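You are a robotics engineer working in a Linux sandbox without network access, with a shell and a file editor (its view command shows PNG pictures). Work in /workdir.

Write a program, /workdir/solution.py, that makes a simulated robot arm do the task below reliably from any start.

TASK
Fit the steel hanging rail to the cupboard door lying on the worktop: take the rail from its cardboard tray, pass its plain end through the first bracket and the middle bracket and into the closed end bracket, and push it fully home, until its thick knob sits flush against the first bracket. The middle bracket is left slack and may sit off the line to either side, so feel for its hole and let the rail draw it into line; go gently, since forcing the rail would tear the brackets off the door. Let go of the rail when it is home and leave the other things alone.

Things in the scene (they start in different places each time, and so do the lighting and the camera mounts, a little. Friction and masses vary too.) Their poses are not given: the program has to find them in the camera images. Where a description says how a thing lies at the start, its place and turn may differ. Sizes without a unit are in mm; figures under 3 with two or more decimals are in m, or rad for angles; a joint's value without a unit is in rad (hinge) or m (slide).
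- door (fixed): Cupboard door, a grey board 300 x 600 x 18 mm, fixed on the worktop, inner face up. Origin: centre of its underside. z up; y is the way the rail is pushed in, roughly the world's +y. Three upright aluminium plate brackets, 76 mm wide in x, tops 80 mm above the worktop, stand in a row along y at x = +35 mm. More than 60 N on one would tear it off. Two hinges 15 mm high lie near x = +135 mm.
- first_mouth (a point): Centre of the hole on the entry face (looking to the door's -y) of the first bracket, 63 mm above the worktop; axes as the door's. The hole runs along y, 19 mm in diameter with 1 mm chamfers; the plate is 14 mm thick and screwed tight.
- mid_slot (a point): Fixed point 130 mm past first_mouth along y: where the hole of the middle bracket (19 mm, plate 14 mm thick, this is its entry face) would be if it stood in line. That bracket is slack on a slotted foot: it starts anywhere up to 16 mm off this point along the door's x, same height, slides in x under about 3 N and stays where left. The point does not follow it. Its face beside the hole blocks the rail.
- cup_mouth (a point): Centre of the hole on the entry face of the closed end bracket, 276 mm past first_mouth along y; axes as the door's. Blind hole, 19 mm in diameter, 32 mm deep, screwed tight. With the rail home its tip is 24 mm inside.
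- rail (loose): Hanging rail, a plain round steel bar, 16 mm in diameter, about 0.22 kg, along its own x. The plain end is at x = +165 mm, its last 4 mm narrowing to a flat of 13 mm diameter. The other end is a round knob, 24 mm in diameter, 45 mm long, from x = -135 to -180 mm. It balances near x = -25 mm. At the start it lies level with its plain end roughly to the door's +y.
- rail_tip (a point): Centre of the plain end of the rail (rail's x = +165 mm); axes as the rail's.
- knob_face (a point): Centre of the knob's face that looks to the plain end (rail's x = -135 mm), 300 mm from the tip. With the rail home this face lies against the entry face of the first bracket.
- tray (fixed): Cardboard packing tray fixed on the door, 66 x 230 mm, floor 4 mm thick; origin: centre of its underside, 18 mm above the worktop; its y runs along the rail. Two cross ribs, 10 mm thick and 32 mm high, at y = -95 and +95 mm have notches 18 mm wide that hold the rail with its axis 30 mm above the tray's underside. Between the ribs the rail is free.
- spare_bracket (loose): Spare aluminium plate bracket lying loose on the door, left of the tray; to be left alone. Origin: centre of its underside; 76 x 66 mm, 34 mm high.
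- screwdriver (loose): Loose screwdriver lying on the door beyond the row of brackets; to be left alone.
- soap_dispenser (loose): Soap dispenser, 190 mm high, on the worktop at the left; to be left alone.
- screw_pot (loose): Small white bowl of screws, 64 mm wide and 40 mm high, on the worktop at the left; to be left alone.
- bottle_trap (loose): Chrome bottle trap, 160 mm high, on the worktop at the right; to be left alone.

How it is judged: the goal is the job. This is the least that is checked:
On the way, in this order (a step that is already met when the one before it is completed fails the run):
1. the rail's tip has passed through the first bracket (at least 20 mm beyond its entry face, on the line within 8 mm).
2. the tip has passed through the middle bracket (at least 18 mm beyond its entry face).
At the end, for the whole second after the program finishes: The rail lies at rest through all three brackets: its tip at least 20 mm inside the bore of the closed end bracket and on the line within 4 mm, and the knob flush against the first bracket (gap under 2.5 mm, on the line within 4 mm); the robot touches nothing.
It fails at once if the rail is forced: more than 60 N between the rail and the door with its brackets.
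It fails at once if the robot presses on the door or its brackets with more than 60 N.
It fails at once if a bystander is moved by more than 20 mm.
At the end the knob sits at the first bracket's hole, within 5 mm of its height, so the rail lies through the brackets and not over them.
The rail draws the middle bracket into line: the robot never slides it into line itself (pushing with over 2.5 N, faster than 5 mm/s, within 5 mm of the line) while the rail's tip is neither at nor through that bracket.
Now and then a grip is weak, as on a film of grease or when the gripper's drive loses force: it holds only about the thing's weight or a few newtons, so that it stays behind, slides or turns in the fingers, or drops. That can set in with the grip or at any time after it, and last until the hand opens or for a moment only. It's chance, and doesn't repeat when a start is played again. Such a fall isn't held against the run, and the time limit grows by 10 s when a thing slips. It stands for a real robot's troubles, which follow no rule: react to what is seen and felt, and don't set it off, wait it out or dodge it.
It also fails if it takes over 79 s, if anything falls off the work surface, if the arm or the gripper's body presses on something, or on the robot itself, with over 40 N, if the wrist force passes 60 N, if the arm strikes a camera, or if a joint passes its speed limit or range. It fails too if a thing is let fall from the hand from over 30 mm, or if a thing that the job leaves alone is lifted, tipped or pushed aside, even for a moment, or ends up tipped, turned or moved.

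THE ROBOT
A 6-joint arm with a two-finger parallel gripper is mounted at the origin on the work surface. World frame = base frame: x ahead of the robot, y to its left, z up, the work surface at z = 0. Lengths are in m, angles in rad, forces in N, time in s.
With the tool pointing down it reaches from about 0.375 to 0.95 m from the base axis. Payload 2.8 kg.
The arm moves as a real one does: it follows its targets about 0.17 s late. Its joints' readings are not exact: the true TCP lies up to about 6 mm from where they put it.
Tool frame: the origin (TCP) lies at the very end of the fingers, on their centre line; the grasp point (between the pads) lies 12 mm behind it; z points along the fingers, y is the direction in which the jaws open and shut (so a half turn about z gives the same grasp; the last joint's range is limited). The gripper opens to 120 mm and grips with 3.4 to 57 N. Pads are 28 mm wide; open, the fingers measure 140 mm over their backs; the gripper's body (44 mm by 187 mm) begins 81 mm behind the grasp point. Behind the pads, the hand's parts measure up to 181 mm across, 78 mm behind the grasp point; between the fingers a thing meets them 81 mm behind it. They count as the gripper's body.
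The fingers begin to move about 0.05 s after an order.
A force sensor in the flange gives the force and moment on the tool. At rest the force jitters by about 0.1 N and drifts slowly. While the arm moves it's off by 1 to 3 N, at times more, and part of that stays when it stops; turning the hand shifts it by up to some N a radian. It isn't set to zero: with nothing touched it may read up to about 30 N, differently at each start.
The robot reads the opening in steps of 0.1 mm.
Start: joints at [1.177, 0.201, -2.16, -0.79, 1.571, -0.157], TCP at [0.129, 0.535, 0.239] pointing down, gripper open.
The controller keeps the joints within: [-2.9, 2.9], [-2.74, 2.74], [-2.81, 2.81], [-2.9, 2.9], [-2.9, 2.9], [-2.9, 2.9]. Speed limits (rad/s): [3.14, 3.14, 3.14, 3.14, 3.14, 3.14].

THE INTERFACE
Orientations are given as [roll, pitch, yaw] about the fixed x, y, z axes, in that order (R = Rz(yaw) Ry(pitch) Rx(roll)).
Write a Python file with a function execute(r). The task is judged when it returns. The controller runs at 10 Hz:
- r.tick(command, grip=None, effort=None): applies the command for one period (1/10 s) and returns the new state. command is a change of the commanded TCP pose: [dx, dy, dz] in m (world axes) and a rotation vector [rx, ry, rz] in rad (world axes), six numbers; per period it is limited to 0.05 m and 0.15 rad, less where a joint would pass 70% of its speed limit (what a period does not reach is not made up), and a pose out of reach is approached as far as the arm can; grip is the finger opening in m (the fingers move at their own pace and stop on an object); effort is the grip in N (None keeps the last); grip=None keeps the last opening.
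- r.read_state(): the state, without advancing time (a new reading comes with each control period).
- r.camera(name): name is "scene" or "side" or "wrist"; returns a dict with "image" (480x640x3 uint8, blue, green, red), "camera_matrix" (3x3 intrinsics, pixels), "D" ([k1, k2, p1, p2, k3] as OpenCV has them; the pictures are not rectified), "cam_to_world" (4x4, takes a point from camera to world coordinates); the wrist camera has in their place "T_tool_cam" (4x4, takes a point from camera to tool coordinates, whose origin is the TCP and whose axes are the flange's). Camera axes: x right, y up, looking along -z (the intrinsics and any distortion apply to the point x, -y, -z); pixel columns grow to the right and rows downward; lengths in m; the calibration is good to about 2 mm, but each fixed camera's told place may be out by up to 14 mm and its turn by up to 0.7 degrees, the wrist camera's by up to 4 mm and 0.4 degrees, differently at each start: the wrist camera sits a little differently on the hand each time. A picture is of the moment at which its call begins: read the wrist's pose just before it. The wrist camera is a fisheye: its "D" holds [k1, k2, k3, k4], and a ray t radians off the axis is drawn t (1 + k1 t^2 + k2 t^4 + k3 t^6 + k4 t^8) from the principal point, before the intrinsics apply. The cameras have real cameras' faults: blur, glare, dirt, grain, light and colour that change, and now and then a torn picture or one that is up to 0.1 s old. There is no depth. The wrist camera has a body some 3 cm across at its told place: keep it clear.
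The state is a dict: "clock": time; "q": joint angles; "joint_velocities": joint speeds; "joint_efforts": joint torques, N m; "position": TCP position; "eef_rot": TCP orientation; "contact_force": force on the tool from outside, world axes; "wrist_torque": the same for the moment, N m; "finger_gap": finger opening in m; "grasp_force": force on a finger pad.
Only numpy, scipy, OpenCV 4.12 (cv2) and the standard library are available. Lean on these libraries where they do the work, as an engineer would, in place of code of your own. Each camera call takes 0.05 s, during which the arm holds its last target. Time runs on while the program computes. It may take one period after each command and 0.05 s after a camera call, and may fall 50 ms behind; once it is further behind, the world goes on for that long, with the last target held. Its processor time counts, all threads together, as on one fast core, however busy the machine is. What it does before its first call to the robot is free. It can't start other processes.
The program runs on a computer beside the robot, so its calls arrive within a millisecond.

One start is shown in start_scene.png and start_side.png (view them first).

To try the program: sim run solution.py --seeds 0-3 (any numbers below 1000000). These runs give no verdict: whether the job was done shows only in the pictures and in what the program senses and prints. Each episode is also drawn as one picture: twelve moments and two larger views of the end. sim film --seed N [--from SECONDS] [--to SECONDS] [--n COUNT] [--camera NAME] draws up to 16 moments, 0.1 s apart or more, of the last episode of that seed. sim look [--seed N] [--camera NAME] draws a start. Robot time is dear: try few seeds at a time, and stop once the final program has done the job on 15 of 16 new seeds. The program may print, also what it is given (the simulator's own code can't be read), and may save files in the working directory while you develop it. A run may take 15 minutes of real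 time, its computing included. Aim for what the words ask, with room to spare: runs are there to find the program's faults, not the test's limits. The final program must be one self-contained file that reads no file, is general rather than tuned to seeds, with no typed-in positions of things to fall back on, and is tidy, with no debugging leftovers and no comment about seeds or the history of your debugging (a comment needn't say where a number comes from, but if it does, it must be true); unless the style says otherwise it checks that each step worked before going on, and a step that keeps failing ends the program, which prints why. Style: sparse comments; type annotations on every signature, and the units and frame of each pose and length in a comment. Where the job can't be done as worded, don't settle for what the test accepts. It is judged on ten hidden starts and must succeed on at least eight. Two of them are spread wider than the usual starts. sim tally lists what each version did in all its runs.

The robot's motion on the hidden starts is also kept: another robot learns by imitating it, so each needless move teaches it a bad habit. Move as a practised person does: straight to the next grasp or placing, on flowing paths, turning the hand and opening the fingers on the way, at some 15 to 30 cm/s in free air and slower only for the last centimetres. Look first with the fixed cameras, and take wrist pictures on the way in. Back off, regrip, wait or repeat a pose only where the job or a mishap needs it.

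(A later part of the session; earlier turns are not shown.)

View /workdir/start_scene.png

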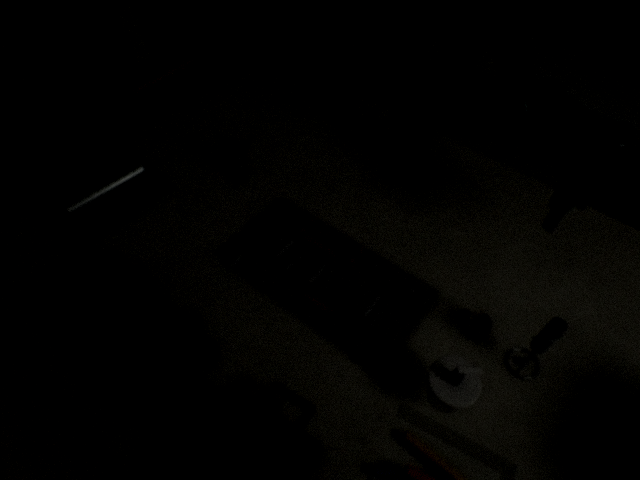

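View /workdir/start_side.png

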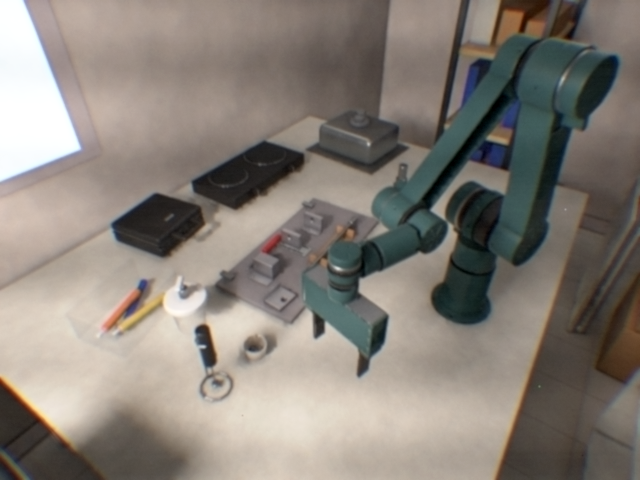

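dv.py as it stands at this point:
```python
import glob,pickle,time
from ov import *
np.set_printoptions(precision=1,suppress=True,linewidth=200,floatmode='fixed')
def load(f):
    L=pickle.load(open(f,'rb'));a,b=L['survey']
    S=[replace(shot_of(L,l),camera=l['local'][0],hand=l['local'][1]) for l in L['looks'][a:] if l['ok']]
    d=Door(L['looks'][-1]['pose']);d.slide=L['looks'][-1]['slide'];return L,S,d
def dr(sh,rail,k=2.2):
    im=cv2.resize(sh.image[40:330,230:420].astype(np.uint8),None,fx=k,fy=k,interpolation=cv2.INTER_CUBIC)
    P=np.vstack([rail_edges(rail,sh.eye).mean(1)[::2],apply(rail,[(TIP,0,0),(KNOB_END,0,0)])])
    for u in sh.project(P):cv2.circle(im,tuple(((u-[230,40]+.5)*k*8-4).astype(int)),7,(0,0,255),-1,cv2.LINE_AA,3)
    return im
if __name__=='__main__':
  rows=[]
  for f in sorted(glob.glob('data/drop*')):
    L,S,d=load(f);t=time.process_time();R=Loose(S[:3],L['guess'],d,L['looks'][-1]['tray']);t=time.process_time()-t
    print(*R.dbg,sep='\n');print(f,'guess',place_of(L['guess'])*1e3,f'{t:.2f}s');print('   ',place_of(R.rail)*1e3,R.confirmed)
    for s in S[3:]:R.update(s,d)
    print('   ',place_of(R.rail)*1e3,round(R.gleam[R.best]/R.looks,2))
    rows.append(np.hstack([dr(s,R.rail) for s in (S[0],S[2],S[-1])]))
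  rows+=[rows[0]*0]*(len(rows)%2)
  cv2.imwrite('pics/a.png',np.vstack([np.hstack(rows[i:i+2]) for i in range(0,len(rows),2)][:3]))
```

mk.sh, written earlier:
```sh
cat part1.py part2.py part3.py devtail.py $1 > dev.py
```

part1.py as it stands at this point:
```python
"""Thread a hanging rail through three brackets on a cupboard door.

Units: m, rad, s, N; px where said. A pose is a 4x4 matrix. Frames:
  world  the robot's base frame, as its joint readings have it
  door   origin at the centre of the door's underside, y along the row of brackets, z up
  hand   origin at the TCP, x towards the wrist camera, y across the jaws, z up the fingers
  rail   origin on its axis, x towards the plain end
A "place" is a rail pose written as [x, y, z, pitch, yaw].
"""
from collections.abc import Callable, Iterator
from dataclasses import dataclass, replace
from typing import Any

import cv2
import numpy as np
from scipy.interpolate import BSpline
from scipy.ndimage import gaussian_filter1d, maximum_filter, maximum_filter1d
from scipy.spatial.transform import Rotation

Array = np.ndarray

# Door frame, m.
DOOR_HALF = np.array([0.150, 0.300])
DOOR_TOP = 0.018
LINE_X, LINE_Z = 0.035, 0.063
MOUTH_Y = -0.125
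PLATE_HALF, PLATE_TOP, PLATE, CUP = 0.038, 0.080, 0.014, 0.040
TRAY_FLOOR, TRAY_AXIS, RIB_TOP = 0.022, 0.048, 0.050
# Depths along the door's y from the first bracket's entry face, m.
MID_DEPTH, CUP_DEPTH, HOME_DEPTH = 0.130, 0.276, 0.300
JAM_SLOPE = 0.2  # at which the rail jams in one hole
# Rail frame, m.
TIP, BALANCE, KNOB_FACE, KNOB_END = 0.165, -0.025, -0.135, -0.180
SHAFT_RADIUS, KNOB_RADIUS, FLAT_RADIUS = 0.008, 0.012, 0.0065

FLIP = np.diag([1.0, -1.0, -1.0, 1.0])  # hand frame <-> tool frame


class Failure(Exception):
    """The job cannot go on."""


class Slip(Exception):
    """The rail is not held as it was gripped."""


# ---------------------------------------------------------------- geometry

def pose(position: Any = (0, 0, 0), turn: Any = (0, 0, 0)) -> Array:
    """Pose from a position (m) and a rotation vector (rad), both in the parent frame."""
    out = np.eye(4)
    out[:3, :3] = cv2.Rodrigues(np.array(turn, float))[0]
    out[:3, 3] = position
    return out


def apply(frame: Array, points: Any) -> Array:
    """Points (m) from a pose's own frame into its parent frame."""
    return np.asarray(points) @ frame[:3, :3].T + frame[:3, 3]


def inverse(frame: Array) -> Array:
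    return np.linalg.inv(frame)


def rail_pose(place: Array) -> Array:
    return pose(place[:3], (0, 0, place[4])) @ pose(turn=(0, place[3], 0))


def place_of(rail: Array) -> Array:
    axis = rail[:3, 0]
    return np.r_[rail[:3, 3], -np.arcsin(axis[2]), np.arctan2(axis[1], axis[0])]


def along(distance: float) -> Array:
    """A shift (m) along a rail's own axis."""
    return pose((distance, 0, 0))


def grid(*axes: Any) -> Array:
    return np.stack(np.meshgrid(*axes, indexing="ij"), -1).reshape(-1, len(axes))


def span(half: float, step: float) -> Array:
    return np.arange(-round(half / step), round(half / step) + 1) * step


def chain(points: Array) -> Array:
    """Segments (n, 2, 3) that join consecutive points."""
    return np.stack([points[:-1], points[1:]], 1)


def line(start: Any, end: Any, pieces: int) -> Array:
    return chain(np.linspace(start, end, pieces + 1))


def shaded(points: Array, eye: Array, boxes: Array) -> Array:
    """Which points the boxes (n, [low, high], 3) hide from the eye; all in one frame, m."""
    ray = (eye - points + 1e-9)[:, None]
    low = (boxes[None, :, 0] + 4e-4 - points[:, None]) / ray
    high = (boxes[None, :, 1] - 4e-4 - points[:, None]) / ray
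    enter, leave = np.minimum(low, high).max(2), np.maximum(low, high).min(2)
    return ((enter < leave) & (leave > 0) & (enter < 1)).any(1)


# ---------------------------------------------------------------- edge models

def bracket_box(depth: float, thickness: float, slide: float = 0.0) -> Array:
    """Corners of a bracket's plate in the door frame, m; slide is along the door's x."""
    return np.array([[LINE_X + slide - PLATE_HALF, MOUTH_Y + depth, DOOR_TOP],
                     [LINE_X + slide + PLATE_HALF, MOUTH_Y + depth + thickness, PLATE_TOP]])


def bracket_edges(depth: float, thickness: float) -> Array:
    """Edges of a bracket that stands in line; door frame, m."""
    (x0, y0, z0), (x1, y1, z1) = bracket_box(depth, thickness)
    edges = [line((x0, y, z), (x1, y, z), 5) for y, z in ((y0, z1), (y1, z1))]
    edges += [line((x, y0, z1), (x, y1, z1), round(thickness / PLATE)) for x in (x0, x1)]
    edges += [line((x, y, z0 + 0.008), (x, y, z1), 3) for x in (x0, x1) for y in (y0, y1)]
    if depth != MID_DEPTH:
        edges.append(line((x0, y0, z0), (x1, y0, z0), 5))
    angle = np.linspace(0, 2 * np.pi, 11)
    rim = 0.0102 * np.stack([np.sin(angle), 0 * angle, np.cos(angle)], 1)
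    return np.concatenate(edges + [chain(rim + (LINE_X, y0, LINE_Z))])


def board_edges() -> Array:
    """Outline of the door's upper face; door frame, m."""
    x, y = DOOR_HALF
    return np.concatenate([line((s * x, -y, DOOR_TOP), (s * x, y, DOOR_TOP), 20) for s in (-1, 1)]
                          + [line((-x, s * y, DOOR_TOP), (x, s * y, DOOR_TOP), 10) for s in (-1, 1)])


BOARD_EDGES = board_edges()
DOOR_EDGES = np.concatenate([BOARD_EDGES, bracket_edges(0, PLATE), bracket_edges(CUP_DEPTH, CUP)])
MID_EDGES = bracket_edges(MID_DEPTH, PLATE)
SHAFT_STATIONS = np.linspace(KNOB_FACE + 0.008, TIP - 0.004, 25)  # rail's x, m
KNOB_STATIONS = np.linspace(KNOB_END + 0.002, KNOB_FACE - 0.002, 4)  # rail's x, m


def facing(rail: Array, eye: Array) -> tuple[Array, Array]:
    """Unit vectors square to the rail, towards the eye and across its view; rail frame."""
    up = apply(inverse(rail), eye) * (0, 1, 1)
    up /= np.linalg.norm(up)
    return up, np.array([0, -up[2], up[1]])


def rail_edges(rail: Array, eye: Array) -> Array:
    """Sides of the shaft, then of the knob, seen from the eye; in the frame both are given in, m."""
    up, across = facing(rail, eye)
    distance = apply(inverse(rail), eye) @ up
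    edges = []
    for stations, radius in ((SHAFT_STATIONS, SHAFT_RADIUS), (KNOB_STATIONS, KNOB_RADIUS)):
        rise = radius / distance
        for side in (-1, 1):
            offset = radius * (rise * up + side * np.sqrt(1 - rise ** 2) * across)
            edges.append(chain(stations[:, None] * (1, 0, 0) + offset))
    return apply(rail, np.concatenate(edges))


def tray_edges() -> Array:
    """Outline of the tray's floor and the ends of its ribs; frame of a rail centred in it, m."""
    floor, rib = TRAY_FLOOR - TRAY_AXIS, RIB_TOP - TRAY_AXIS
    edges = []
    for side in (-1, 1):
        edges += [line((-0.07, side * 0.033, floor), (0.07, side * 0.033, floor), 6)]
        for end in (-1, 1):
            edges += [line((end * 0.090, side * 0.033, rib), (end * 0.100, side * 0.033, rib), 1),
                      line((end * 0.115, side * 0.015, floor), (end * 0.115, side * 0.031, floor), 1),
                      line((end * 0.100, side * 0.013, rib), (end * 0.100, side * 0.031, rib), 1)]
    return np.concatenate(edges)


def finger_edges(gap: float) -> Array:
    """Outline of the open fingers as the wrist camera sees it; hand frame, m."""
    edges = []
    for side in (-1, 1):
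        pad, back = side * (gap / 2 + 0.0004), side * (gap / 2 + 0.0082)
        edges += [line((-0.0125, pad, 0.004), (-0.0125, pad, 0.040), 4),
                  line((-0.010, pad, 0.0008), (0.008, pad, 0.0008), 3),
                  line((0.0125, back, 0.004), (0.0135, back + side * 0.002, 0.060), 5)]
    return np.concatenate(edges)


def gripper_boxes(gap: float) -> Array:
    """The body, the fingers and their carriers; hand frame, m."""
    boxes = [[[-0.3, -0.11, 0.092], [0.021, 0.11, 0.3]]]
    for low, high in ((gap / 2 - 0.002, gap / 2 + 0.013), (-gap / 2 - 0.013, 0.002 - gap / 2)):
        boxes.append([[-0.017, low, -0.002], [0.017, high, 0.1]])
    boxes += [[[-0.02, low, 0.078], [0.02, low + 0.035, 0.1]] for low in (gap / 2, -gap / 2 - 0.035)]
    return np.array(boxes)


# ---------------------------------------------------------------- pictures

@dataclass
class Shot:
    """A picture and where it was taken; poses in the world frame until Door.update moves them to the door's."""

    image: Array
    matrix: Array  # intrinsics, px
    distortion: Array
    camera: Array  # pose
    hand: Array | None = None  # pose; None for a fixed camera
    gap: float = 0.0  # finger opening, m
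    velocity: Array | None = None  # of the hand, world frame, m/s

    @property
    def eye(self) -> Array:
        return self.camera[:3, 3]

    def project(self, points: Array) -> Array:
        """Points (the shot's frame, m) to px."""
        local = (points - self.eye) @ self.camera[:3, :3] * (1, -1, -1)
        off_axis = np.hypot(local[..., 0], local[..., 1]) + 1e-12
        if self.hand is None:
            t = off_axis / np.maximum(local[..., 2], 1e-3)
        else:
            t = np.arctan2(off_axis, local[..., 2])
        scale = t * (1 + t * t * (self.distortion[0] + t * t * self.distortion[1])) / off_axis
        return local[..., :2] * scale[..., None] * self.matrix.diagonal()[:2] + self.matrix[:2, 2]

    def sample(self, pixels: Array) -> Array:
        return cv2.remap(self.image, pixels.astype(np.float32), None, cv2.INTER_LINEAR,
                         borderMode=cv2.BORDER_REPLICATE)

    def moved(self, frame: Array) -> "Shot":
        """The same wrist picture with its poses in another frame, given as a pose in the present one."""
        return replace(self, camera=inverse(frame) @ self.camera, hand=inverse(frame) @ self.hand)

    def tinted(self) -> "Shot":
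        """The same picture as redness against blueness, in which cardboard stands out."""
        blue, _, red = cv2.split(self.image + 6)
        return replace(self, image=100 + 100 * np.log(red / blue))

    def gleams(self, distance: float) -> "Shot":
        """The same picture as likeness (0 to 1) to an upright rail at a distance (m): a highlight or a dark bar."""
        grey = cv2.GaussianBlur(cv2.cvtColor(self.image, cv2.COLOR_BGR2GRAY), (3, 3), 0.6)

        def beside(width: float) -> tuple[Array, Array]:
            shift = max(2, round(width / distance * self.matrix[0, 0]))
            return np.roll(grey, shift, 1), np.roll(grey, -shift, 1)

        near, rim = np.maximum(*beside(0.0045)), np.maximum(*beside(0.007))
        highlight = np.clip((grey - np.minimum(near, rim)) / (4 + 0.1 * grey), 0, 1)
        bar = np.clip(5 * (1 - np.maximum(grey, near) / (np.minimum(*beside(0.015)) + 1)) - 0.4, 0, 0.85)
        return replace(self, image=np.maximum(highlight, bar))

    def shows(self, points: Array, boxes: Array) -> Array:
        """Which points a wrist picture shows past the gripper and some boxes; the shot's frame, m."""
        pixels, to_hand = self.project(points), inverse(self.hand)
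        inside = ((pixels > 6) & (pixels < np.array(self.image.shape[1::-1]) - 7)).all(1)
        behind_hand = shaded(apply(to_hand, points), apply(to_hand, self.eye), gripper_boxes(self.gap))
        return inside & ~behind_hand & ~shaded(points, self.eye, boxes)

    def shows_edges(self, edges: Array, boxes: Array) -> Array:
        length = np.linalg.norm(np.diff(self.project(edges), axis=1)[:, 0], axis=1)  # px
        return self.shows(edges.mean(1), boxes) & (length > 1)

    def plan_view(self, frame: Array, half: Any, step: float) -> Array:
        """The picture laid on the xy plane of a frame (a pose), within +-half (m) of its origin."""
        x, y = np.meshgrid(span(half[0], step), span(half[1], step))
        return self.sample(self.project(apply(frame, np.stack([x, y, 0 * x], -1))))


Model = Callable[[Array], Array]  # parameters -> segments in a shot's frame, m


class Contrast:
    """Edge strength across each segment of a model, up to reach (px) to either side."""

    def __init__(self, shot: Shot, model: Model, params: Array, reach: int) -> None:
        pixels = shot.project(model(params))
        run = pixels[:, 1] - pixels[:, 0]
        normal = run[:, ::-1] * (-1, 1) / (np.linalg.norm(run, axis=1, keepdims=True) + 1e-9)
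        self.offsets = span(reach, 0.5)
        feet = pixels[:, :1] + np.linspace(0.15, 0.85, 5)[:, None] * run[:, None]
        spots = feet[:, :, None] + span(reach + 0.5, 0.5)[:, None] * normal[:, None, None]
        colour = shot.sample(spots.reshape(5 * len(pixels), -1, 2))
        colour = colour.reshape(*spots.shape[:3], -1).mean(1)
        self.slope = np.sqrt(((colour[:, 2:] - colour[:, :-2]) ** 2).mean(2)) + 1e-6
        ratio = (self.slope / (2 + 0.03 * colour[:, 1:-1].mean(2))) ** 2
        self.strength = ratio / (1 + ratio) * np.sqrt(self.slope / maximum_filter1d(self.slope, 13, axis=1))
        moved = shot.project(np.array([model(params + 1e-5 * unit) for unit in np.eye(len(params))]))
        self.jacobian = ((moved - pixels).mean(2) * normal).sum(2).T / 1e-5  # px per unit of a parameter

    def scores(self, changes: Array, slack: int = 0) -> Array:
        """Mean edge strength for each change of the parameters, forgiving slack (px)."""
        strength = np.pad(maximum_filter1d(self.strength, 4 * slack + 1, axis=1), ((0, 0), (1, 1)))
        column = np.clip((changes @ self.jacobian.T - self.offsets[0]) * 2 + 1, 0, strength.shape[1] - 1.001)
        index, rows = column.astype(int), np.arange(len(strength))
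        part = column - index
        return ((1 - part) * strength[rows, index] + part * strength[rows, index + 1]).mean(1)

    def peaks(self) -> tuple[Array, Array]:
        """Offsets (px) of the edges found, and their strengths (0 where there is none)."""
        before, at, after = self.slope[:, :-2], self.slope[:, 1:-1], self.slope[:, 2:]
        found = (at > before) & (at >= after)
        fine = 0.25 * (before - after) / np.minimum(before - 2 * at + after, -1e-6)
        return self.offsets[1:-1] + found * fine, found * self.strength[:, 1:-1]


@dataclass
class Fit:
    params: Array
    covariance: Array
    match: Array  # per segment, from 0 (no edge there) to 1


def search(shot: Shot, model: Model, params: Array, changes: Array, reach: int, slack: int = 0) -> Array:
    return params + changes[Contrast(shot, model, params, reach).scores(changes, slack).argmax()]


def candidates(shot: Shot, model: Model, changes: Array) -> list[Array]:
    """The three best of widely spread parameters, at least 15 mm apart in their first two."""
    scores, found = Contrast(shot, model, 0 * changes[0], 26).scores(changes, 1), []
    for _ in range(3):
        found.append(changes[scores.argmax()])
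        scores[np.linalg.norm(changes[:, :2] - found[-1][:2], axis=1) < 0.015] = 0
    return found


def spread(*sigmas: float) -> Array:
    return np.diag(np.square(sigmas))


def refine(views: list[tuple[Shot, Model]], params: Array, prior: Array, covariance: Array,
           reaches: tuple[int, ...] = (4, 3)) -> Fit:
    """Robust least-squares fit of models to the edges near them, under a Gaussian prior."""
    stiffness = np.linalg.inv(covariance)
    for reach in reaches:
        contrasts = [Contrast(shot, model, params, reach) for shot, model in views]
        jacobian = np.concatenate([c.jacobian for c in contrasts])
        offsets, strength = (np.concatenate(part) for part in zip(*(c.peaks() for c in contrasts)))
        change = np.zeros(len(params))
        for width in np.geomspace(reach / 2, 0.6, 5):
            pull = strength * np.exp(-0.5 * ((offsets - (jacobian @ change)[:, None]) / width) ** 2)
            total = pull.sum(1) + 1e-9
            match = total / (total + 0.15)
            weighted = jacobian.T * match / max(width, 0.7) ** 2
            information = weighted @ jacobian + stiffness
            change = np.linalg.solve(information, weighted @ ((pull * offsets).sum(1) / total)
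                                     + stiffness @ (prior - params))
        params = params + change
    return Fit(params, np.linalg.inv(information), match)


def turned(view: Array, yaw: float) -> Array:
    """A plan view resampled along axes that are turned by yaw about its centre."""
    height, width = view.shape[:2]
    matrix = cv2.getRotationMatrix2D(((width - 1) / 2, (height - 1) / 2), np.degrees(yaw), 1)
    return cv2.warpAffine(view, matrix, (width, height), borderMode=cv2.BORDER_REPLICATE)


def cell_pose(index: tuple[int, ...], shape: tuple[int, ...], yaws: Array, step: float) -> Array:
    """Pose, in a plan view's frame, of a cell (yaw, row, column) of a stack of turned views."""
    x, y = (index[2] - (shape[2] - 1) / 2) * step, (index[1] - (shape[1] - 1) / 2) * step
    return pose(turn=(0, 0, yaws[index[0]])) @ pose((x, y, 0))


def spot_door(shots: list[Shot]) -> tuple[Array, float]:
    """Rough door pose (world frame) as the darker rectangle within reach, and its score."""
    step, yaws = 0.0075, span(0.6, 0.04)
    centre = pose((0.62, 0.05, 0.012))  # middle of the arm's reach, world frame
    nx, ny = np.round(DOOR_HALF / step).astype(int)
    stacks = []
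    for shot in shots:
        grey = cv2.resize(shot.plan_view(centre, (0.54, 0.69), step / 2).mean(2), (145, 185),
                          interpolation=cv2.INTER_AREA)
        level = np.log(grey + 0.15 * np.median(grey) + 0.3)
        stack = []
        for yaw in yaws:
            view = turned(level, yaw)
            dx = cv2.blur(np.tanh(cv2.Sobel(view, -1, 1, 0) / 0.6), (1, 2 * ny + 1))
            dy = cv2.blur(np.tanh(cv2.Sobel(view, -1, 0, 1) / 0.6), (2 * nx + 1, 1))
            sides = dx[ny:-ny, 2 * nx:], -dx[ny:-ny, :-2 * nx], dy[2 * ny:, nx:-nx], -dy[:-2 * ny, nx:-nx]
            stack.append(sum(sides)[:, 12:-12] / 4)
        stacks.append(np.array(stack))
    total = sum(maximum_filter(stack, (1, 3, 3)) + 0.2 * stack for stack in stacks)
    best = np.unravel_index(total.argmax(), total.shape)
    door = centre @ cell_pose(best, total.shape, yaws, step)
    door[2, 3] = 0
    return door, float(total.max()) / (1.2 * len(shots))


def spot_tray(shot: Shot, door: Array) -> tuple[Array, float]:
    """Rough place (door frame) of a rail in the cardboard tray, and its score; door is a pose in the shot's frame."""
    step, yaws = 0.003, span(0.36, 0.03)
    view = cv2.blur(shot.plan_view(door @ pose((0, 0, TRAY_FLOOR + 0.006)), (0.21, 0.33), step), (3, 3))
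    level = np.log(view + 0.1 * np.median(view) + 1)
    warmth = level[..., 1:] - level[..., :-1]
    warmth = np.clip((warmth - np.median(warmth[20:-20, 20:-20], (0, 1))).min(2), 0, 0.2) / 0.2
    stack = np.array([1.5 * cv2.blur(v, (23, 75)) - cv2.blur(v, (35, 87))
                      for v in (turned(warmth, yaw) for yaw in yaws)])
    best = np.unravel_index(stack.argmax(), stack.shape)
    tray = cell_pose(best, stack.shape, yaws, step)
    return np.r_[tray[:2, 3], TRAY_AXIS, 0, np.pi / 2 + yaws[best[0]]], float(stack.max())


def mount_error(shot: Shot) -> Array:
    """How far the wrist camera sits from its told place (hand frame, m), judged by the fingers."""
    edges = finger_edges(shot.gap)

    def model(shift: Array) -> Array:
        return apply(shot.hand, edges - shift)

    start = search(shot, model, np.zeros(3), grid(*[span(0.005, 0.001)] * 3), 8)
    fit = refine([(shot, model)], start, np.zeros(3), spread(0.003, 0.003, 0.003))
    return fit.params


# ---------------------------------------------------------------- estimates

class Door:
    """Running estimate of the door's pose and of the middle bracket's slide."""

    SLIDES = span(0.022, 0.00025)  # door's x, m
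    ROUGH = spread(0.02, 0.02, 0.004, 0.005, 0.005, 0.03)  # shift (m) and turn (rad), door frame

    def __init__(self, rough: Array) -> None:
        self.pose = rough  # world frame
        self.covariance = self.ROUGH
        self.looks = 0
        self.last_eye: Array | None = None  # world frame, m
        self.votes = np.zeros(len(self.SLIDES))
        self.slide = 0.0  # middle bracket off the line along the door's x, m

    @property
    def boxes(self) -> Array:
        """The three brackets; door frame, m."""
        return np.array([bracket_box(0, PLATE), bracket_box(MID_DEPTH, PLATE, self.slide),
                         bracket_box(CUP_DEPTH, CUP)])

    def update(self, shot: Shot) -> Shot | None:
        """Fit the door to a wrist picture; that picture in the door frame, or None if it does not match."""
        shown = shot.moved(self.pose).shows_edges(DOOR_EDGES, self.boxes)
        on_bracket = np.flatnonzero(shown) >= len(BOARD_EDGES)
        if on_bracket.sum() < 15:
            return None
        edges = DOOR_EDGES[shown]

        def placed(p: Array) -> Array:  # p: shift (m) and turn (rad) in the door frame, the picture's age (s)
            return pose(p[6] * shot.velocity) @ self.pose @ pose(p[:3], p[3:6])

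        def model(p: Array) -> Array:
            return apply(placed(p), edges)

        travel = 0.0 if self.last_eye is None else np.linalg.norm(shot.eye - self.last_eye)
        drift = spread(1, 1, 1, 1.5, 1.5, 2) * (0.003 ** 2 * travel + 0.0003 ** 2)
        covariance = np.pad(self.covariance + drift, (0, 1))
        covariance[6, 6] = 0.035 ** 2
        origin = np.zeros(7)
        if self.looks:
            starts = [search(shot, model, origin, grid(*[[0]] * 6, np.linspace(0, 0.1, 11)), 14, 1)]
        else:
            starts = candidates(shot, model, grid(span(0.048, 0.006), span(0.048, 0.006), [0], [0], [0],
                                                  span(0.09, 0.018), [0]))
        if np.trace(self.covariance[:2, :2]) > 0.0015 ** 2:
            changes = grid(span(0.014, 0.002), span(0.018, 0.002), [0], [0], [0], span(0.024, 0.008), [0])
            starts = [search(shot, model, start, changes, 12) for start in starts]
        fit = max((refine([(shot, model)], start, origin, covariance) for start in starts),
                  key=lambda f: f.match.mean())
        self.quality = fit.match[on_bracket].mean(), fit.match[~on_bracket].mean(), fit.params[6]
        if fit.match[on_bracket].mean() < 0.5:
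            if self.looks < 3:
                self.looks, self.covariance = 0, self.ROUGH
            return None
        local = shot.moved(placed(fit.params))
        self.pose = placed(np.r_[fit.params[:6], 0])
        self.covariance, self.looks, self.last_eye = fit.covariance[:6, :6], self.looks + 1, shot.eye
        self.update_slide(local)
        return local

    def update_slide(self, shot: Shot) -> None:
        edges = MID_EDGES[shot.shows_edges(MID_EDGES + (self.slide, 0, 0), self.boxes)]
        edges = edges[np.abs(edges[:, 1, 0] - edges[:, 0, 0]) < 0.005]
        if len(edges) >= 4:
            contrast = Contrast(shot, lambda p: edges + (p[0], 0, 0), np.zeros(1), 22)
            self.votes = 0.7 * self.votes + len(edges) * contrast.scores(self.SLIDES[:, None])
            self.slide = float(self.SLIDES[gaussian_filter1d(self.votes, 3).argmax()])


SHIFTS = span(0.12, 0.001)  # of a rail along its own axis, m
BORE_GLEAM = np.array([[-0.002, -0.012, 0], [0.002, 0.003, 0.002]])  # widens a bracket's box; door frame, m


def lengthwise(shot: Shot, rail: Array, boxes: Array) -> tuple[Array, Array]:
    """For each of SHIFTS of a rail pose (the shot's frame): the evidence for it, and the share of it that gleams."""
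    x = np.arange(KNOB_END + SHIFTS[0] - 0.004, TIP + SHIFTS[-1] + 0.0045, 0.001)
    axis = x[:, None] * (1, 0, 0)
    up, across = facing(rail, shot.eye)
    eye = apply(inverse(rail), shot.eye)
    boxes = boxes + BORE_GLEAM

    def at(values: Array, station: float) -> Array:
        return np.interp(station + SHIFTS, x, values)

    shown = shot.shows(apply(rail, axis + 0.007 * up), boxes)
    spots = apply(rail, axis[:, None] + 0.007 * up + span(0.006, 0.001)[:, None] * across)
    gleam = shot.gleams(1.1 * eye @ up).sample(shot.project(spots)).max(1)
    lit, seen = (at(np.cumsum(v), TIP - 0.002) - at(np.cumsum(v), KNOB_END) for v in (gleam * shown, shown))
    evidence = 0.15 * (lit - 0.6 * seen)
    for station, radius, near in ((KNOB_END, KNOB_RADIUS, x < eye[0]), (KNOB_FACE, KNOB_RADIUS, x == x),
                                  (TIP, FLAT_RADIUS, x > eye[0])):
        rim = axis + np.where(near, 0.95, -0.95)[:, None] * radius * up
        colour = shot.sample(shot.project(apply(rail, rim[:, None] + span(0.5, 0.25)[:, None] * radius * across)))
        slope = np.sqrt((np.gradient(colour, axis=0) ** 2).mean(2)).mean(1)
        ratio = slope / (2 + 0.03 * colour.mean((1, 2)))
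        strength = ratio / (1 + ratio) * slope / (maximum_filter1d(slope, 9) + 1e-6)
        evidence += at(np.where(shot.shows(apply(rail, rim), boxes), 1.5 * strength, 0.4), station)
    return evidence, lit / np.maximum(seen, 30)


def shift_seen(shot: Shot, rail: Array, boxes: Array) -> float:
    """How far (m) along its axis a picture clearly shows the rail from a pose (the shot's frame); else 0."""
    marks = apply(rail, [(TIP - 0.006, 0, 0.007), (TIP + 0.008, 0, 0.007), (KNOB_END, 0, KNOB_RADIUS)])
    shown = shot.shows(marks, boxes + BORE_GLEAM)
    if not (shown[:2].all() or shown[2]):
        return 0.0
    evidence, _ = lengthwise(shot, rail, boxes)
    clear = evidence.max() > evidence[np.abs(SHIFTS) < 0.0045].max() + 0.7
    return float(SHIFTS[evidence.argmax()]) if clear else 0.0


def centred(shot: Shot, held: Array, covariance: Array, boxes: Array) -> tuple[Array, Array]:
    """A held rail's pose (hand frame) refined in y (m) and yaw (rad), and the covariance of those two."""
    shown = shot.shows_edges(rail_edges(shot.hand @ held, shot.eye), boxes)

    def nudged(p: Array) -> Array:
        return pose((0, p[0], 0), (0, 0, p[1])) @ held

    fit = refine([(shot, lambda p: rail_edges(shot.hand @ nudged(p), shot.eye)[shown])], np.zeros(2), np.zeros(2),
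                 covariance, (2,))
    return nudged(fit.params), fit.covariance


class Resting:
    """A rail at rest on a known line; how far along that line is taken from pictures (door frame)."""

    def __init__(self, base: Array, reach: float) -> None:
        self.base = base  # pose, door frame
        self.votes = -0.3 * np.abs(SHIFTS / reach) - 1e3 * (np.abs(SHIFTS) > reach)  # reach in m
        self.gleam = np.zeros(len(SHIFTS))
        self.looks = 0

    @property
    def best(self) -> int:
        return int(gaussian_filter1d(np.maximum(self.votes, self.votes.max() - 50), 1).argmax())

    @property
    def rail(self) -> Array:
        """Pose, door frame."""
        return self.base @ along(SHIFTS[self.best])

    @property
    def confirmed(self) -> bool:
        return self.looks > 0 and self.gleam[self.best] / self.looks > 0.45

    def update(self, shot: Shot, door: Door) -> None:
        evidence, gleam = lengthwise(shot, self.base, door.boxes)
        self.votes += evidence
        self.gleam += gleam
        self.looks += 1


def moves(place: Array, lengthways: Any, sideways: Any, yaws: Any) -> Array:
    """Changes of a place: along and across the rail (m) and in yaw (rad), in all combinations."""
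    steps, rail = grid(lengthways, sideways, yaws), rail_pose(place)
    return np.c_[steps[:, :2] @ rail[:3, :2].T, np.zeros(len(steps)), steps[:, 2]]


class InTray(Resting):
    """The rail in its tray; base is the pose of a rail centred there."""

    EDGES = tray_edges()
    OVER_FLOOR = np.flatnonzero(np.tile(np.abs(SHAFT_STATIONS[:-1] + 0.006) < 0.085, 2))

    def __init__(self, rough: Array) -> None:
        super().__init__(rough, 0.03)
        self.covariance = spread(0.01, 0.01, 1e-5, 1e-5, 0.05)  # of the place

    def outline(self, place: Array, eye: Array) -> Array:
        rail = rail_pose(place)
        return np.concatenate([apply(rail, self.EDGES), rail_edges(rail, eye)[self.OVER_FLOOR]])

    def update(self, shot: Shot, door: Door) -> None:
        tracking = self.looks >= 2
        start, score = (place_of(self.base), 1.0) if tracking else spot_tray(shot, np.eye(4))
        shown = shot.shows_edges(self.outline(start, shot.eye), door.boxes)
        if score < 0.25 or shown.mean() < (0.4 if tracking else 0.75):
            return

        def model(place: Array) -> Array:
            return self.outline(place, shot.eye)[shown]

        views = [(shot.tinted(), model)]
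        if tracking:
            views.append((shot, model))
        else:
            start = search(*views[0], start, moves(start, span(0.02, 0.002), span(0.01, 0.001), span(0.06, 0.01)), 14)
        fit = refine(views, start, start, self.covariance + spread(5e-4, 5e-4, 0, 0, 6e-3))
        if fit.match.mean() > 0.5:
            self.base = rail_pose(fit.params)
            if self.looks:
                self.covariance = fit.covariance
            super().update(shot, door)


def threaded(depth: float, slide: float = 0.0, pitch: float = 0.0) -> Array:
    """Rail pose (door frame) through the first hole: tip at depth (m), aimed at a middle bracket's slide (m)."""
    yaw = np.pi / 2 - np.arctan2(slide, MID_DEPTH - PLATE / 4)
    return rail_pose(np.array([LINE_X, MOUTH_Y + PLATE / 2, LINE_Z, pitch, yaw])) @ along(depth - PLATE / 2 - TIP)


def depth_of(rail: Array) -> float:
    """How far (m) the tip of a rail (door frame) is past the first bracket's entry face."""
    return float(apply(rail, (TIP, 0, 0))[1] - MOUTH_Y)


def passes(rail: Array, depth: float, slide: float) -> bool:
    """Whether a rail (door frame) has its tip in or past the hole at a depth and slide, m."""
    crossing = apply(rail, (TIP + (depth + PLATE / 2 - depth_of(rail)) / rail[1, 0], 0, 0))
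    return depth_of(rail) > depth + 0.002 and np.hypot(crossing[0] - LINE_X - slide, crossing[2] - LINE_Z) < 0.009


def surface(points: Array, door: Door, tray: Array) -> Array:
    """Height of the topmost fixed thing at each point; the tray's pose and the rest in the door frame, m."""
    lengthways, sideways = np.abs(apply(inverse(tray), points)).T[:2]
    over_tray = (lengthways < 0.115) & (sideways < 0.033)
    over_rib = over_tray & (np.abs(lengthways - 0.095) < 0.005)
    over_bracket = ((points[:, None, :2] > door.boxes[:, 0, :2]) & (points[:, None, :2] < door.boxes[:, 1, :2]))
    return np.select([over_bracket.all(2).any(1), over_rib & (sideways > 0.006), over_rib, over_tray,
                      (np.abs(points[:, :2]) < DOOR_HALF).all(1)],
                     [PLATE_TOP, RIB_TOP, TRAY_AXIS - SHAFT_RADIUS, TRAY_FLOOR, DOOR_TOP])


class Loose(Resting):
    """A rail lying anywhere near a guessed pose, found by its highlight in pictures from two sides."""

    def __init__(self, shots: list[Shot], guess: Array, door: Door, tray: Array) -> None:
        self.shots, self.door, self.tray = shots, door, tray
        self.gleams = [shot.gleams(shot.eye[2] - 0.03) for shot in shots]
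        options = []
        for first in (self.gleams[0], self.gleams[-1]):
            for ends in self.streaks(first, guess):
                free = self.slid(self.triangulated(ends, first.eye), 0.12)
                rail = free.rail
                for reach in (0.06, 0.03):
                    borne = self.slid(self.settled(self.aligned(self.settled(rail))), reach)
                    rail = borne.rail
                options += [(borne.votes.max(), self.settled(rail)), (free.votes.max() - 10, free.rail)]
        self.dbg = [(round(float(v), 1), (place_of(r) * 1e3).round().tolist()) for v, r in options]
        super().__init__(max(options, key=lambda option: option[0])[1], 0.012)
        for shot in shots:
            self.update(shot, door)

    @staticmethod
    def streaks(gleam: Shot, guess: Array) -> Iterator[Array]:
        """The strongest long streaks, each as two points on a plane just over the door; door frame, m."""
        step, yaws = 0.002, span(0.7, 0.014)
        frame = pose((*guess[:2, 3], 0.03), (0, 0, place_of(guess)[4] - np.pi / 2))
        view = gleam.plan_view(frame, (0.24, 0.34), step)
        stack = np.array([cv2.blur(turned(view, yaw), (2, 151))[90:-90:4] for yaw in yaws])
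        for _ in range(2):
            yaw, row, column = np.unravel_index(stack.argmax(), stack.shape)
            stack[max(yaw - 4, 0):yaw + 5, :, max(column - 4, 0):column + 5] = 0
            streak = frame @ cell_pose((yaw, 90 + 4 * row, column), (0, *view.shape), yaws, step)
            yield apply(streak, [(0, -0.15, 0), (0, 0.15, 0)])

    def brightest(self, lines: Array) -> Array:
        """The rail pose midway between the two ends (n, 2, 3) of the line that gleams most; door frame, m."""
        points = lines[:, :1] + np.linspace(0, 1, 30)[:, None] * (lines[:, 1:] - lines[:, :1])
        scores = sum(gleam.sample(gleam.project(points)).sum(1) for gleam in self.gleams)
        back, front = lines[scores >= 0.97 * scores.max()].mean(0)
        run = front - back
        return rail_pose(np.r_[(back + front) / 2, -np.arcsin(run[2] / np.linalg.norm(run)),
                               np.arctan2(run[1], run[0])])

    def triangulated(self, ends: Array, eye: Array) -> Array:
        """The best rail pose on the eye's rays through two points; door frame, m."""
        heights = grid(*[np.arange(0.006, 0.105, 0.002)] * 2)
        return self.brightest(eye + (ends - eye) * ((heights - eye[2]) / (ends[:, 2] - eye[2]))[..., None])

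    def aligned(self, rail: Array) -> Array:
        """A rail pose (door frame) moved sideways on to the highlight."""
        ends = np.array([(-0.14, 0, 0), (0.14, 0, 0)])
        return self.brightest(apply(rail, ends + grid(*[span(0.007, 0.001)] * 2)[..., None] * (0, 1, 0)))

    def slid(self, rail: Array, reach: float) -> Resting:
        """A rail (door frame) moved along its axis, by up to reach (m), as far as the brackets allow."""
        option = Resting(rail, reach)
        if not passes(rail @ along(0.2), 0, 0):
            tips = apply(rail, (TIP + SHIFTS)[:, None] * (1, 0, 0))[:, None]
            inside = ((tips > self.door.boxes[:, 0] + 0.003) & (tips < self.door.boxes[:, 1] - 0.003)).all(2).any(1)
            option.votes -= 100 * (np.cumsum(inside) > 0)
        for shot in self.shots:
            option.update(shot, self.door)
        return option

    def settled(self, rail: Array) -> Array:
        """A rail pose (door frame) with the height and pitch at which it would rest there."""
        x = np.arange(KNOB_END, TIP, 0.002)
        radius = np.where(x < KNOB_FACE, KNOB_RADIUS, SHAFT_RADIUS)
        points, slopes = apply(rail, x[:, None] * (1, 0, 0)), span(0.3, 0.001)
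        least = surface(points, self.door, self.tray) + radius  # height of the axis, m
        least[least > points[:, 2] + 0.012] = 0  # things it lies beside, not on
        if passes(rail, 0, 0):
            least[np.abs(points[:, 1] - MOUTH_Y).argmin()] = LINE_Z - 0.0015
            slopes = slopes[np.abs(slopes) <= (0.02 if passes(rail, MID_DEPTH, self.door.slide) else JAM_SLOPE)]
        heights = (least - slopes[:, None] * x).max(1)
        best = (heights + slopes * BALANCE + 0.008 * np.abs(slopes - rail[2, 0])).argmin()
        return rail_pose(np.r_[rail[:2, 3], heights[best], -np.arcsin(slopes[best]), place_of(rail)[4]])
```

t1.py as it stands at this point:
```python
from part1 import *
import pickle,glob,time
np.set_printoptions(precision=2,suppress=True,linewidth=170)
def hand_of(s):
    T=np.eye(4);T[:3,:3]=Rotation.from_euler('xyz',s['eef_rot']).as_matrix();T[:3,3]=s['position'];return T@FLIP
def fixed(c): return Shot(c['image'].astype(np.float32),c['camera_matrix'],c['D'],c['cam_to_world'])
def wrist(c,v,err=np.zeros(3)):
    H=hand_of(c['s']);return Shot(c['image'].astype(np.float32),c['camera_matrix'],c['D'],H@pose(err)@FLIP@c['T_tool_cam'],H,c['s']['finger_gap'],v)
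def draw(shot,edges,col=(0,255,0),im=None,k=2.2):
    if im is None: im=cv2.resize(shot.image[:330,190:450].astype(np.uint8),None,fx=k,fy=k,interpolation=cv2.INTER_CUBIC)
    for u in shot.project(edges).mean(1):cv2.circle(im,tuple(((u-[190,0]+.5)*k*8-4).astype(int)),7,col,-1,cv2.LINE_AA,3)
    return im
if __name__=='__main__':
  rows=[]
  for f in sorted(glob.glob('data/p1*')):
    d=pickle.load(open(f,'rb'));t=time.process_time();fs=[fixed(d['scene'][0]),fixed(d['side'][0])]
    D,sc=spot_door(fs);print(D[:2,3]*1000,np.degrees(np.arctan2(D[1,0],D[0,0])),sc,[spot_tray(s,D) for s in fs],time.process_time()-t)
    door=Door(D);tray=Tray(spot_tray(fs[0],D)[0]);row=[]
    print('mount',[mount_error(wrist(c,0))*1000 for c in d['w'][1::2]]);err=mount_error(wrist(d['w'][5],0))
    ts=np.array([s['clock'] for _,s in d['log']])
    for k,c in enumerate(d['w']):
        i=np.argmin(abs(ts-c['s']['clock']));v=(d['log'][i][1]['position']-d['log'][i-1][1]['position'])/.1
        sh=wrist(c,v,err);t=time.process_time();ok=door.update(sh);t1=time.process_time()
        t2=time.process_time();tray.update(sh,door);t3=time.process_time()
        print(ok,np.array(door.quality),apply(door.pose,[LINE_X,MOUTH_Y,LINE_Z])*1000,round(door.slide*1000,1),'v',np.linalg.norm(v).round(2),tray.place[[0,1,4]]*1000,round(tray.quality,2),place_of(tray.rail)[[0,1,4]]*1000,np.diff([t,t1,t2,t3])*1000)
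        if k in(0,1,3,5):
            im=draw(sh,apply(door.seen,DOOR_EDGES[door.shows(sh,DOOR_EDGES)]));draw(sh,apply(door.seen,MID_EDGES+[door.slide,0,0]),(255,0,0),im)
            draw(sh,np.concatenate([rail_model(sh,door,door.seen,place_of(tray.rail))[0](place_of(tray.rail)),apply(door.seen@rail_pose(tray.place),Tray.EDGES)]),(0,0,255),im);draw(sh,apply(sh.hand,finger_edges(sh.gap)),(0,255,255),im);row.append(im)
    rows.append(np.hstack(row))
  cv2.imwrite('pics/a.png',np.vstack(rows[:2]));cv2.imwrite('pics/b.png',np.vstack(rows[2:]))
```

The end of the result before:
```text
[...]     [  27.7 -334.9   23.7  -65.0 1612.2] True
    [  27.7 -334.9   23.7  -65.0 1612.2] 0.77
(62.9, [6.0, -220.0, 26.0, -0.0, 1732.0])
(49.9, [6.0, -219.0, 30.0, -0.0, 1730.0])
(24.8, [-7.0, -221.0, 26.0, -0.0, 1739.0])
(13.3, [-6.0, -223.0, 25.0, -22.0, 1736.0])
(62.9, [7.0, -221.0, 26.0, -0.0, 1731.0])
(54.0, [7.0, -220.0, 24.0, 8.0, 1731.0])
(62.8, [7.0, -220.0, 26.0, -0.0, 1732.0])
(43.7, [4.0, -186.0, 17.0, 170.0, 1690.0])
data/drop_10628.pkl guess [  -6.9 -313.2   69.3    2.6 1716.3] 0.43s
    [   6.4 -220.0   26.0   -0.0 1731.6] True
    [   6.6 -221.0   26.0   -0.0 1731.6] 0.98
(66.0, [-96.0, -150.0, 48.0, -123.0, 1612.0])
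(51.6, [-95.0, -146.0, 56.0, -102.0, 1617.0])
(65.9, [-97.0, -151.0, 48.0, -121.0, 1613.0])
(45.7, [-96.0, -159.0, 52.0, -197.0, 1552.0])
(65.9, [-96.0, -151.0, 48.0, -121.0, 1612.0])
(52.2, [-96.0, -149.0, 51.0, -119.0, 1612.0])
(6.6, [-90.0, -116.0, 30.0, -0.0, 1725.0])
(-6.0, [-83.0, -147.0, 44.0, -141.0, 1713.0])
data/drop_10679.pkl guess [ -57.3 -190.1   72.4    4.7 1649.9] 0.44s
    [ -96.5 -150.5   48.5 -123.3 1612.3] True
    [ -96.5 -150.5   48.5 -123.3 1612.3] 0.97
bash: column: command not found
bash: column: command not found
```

```bash
cd /workdir; python3 - <<'E'
def rep(s,a,b):
    assert s.count(a)==1,(s.count(a),a);return s.replace(a,b)
s=open('part1.py').read()
s=rep(s,"""        bar = np.clip(5 * (1 - np.maximum(grey, near) / (np.minimum(*beside(0.015)) + 1)) - 0.4, 0, 0.85)
        return replace(self, image=np.maximum(highlight, bar))""","""        ground = np.minimum(*beside(0.016)) + 1
        bar = np.clip(5 * (1 - np.maximum(grey, near) / ground) - 0.4, 0, 0.85)
        on_worktop = ground > 0.65 * np.percentile(grey[:300:4, ::4], 75)  # on the door, a dark bar is a shadow
        return replace(self, image=np.maximum(highlight, bar * on_worktop))""")
s=rep(s,"(4 + 0.1 * grey)","(3 + 0.09 * grey)")
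open('part1.py','w').write(s)
E
sh mk.sh; python3 dv.py | grep -A10 -B8 -e 10589 ; cat > gl.py <<'E'
from dv import *
ims=[]
for k in ('10589','10562','10526'):
    L,S,d=load(f'data/drop_{k}.pkl')
    for s in (S[0],S[2]): ims.append(cv2.resize((s.gleams(s.eye[2]-.03).image[40:330,230:420]*255).astype(np.uint8),None,fx=2,fy=2))
cv2.imwrite('pics/b.png',np.hstack(ims))
E
python3 gl.py
```

View /workdir/pics/b.png

```text
(19.1, [42.0, -318.0, 25.0, -70.0, 1566.0])
(7.1, [43.0, -312.0, 32.0, -31.0, 1564.0])
(6.9, [33.0, -475.0, 10.0, 13.0, 1605.0])
(-1.6, [35.0, -473.0, 17.0, -46.0, 1620.0])
(19.4, [42.0, -319.0, 25.0, -70.0, 1565.0])
(9.3, [42.0, -312.0, 25.0, -33.0, 1562.0])
(7.1, [33.0, -475.0, 10.0, 13.0, 1604.0])
(-2.5, [37.0, -474.0, 15.0, -19.0, 1634.0])
data/drop_10589.pkl guess [  35.4 -297.6   60.8   -1.5 1570.0] 0.40s
    [  42.4 -318.7   24.6  -70.1 1564.9] True
    [  42.4 -318.7   24.6  -70.1 1564.9] 0.73
(63.3, [6.0, -220.0, 26.0, -0.0, 1732.0])
(50.0, [6.0, -219.0, 30.0, -2.0, 1731.0])
(63.2, [6.0, -220.0, 26.0, -0.0, 1732.0])
(42.5, [6.0, -227.0, 19.0, -89.0, 1700.0])
(63.1, [7.0, -221.0, 26.0, -0.0, 1731.0])
(54.4, [7.0, -220.0, 24.0, 8.0, 1731.0])
(62.9, [7.0, -220.0, 26.0, -0.0, 1731.0])
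(43.9, [4.0, -187.0, 18.0, 170.0, 1690.0])
```

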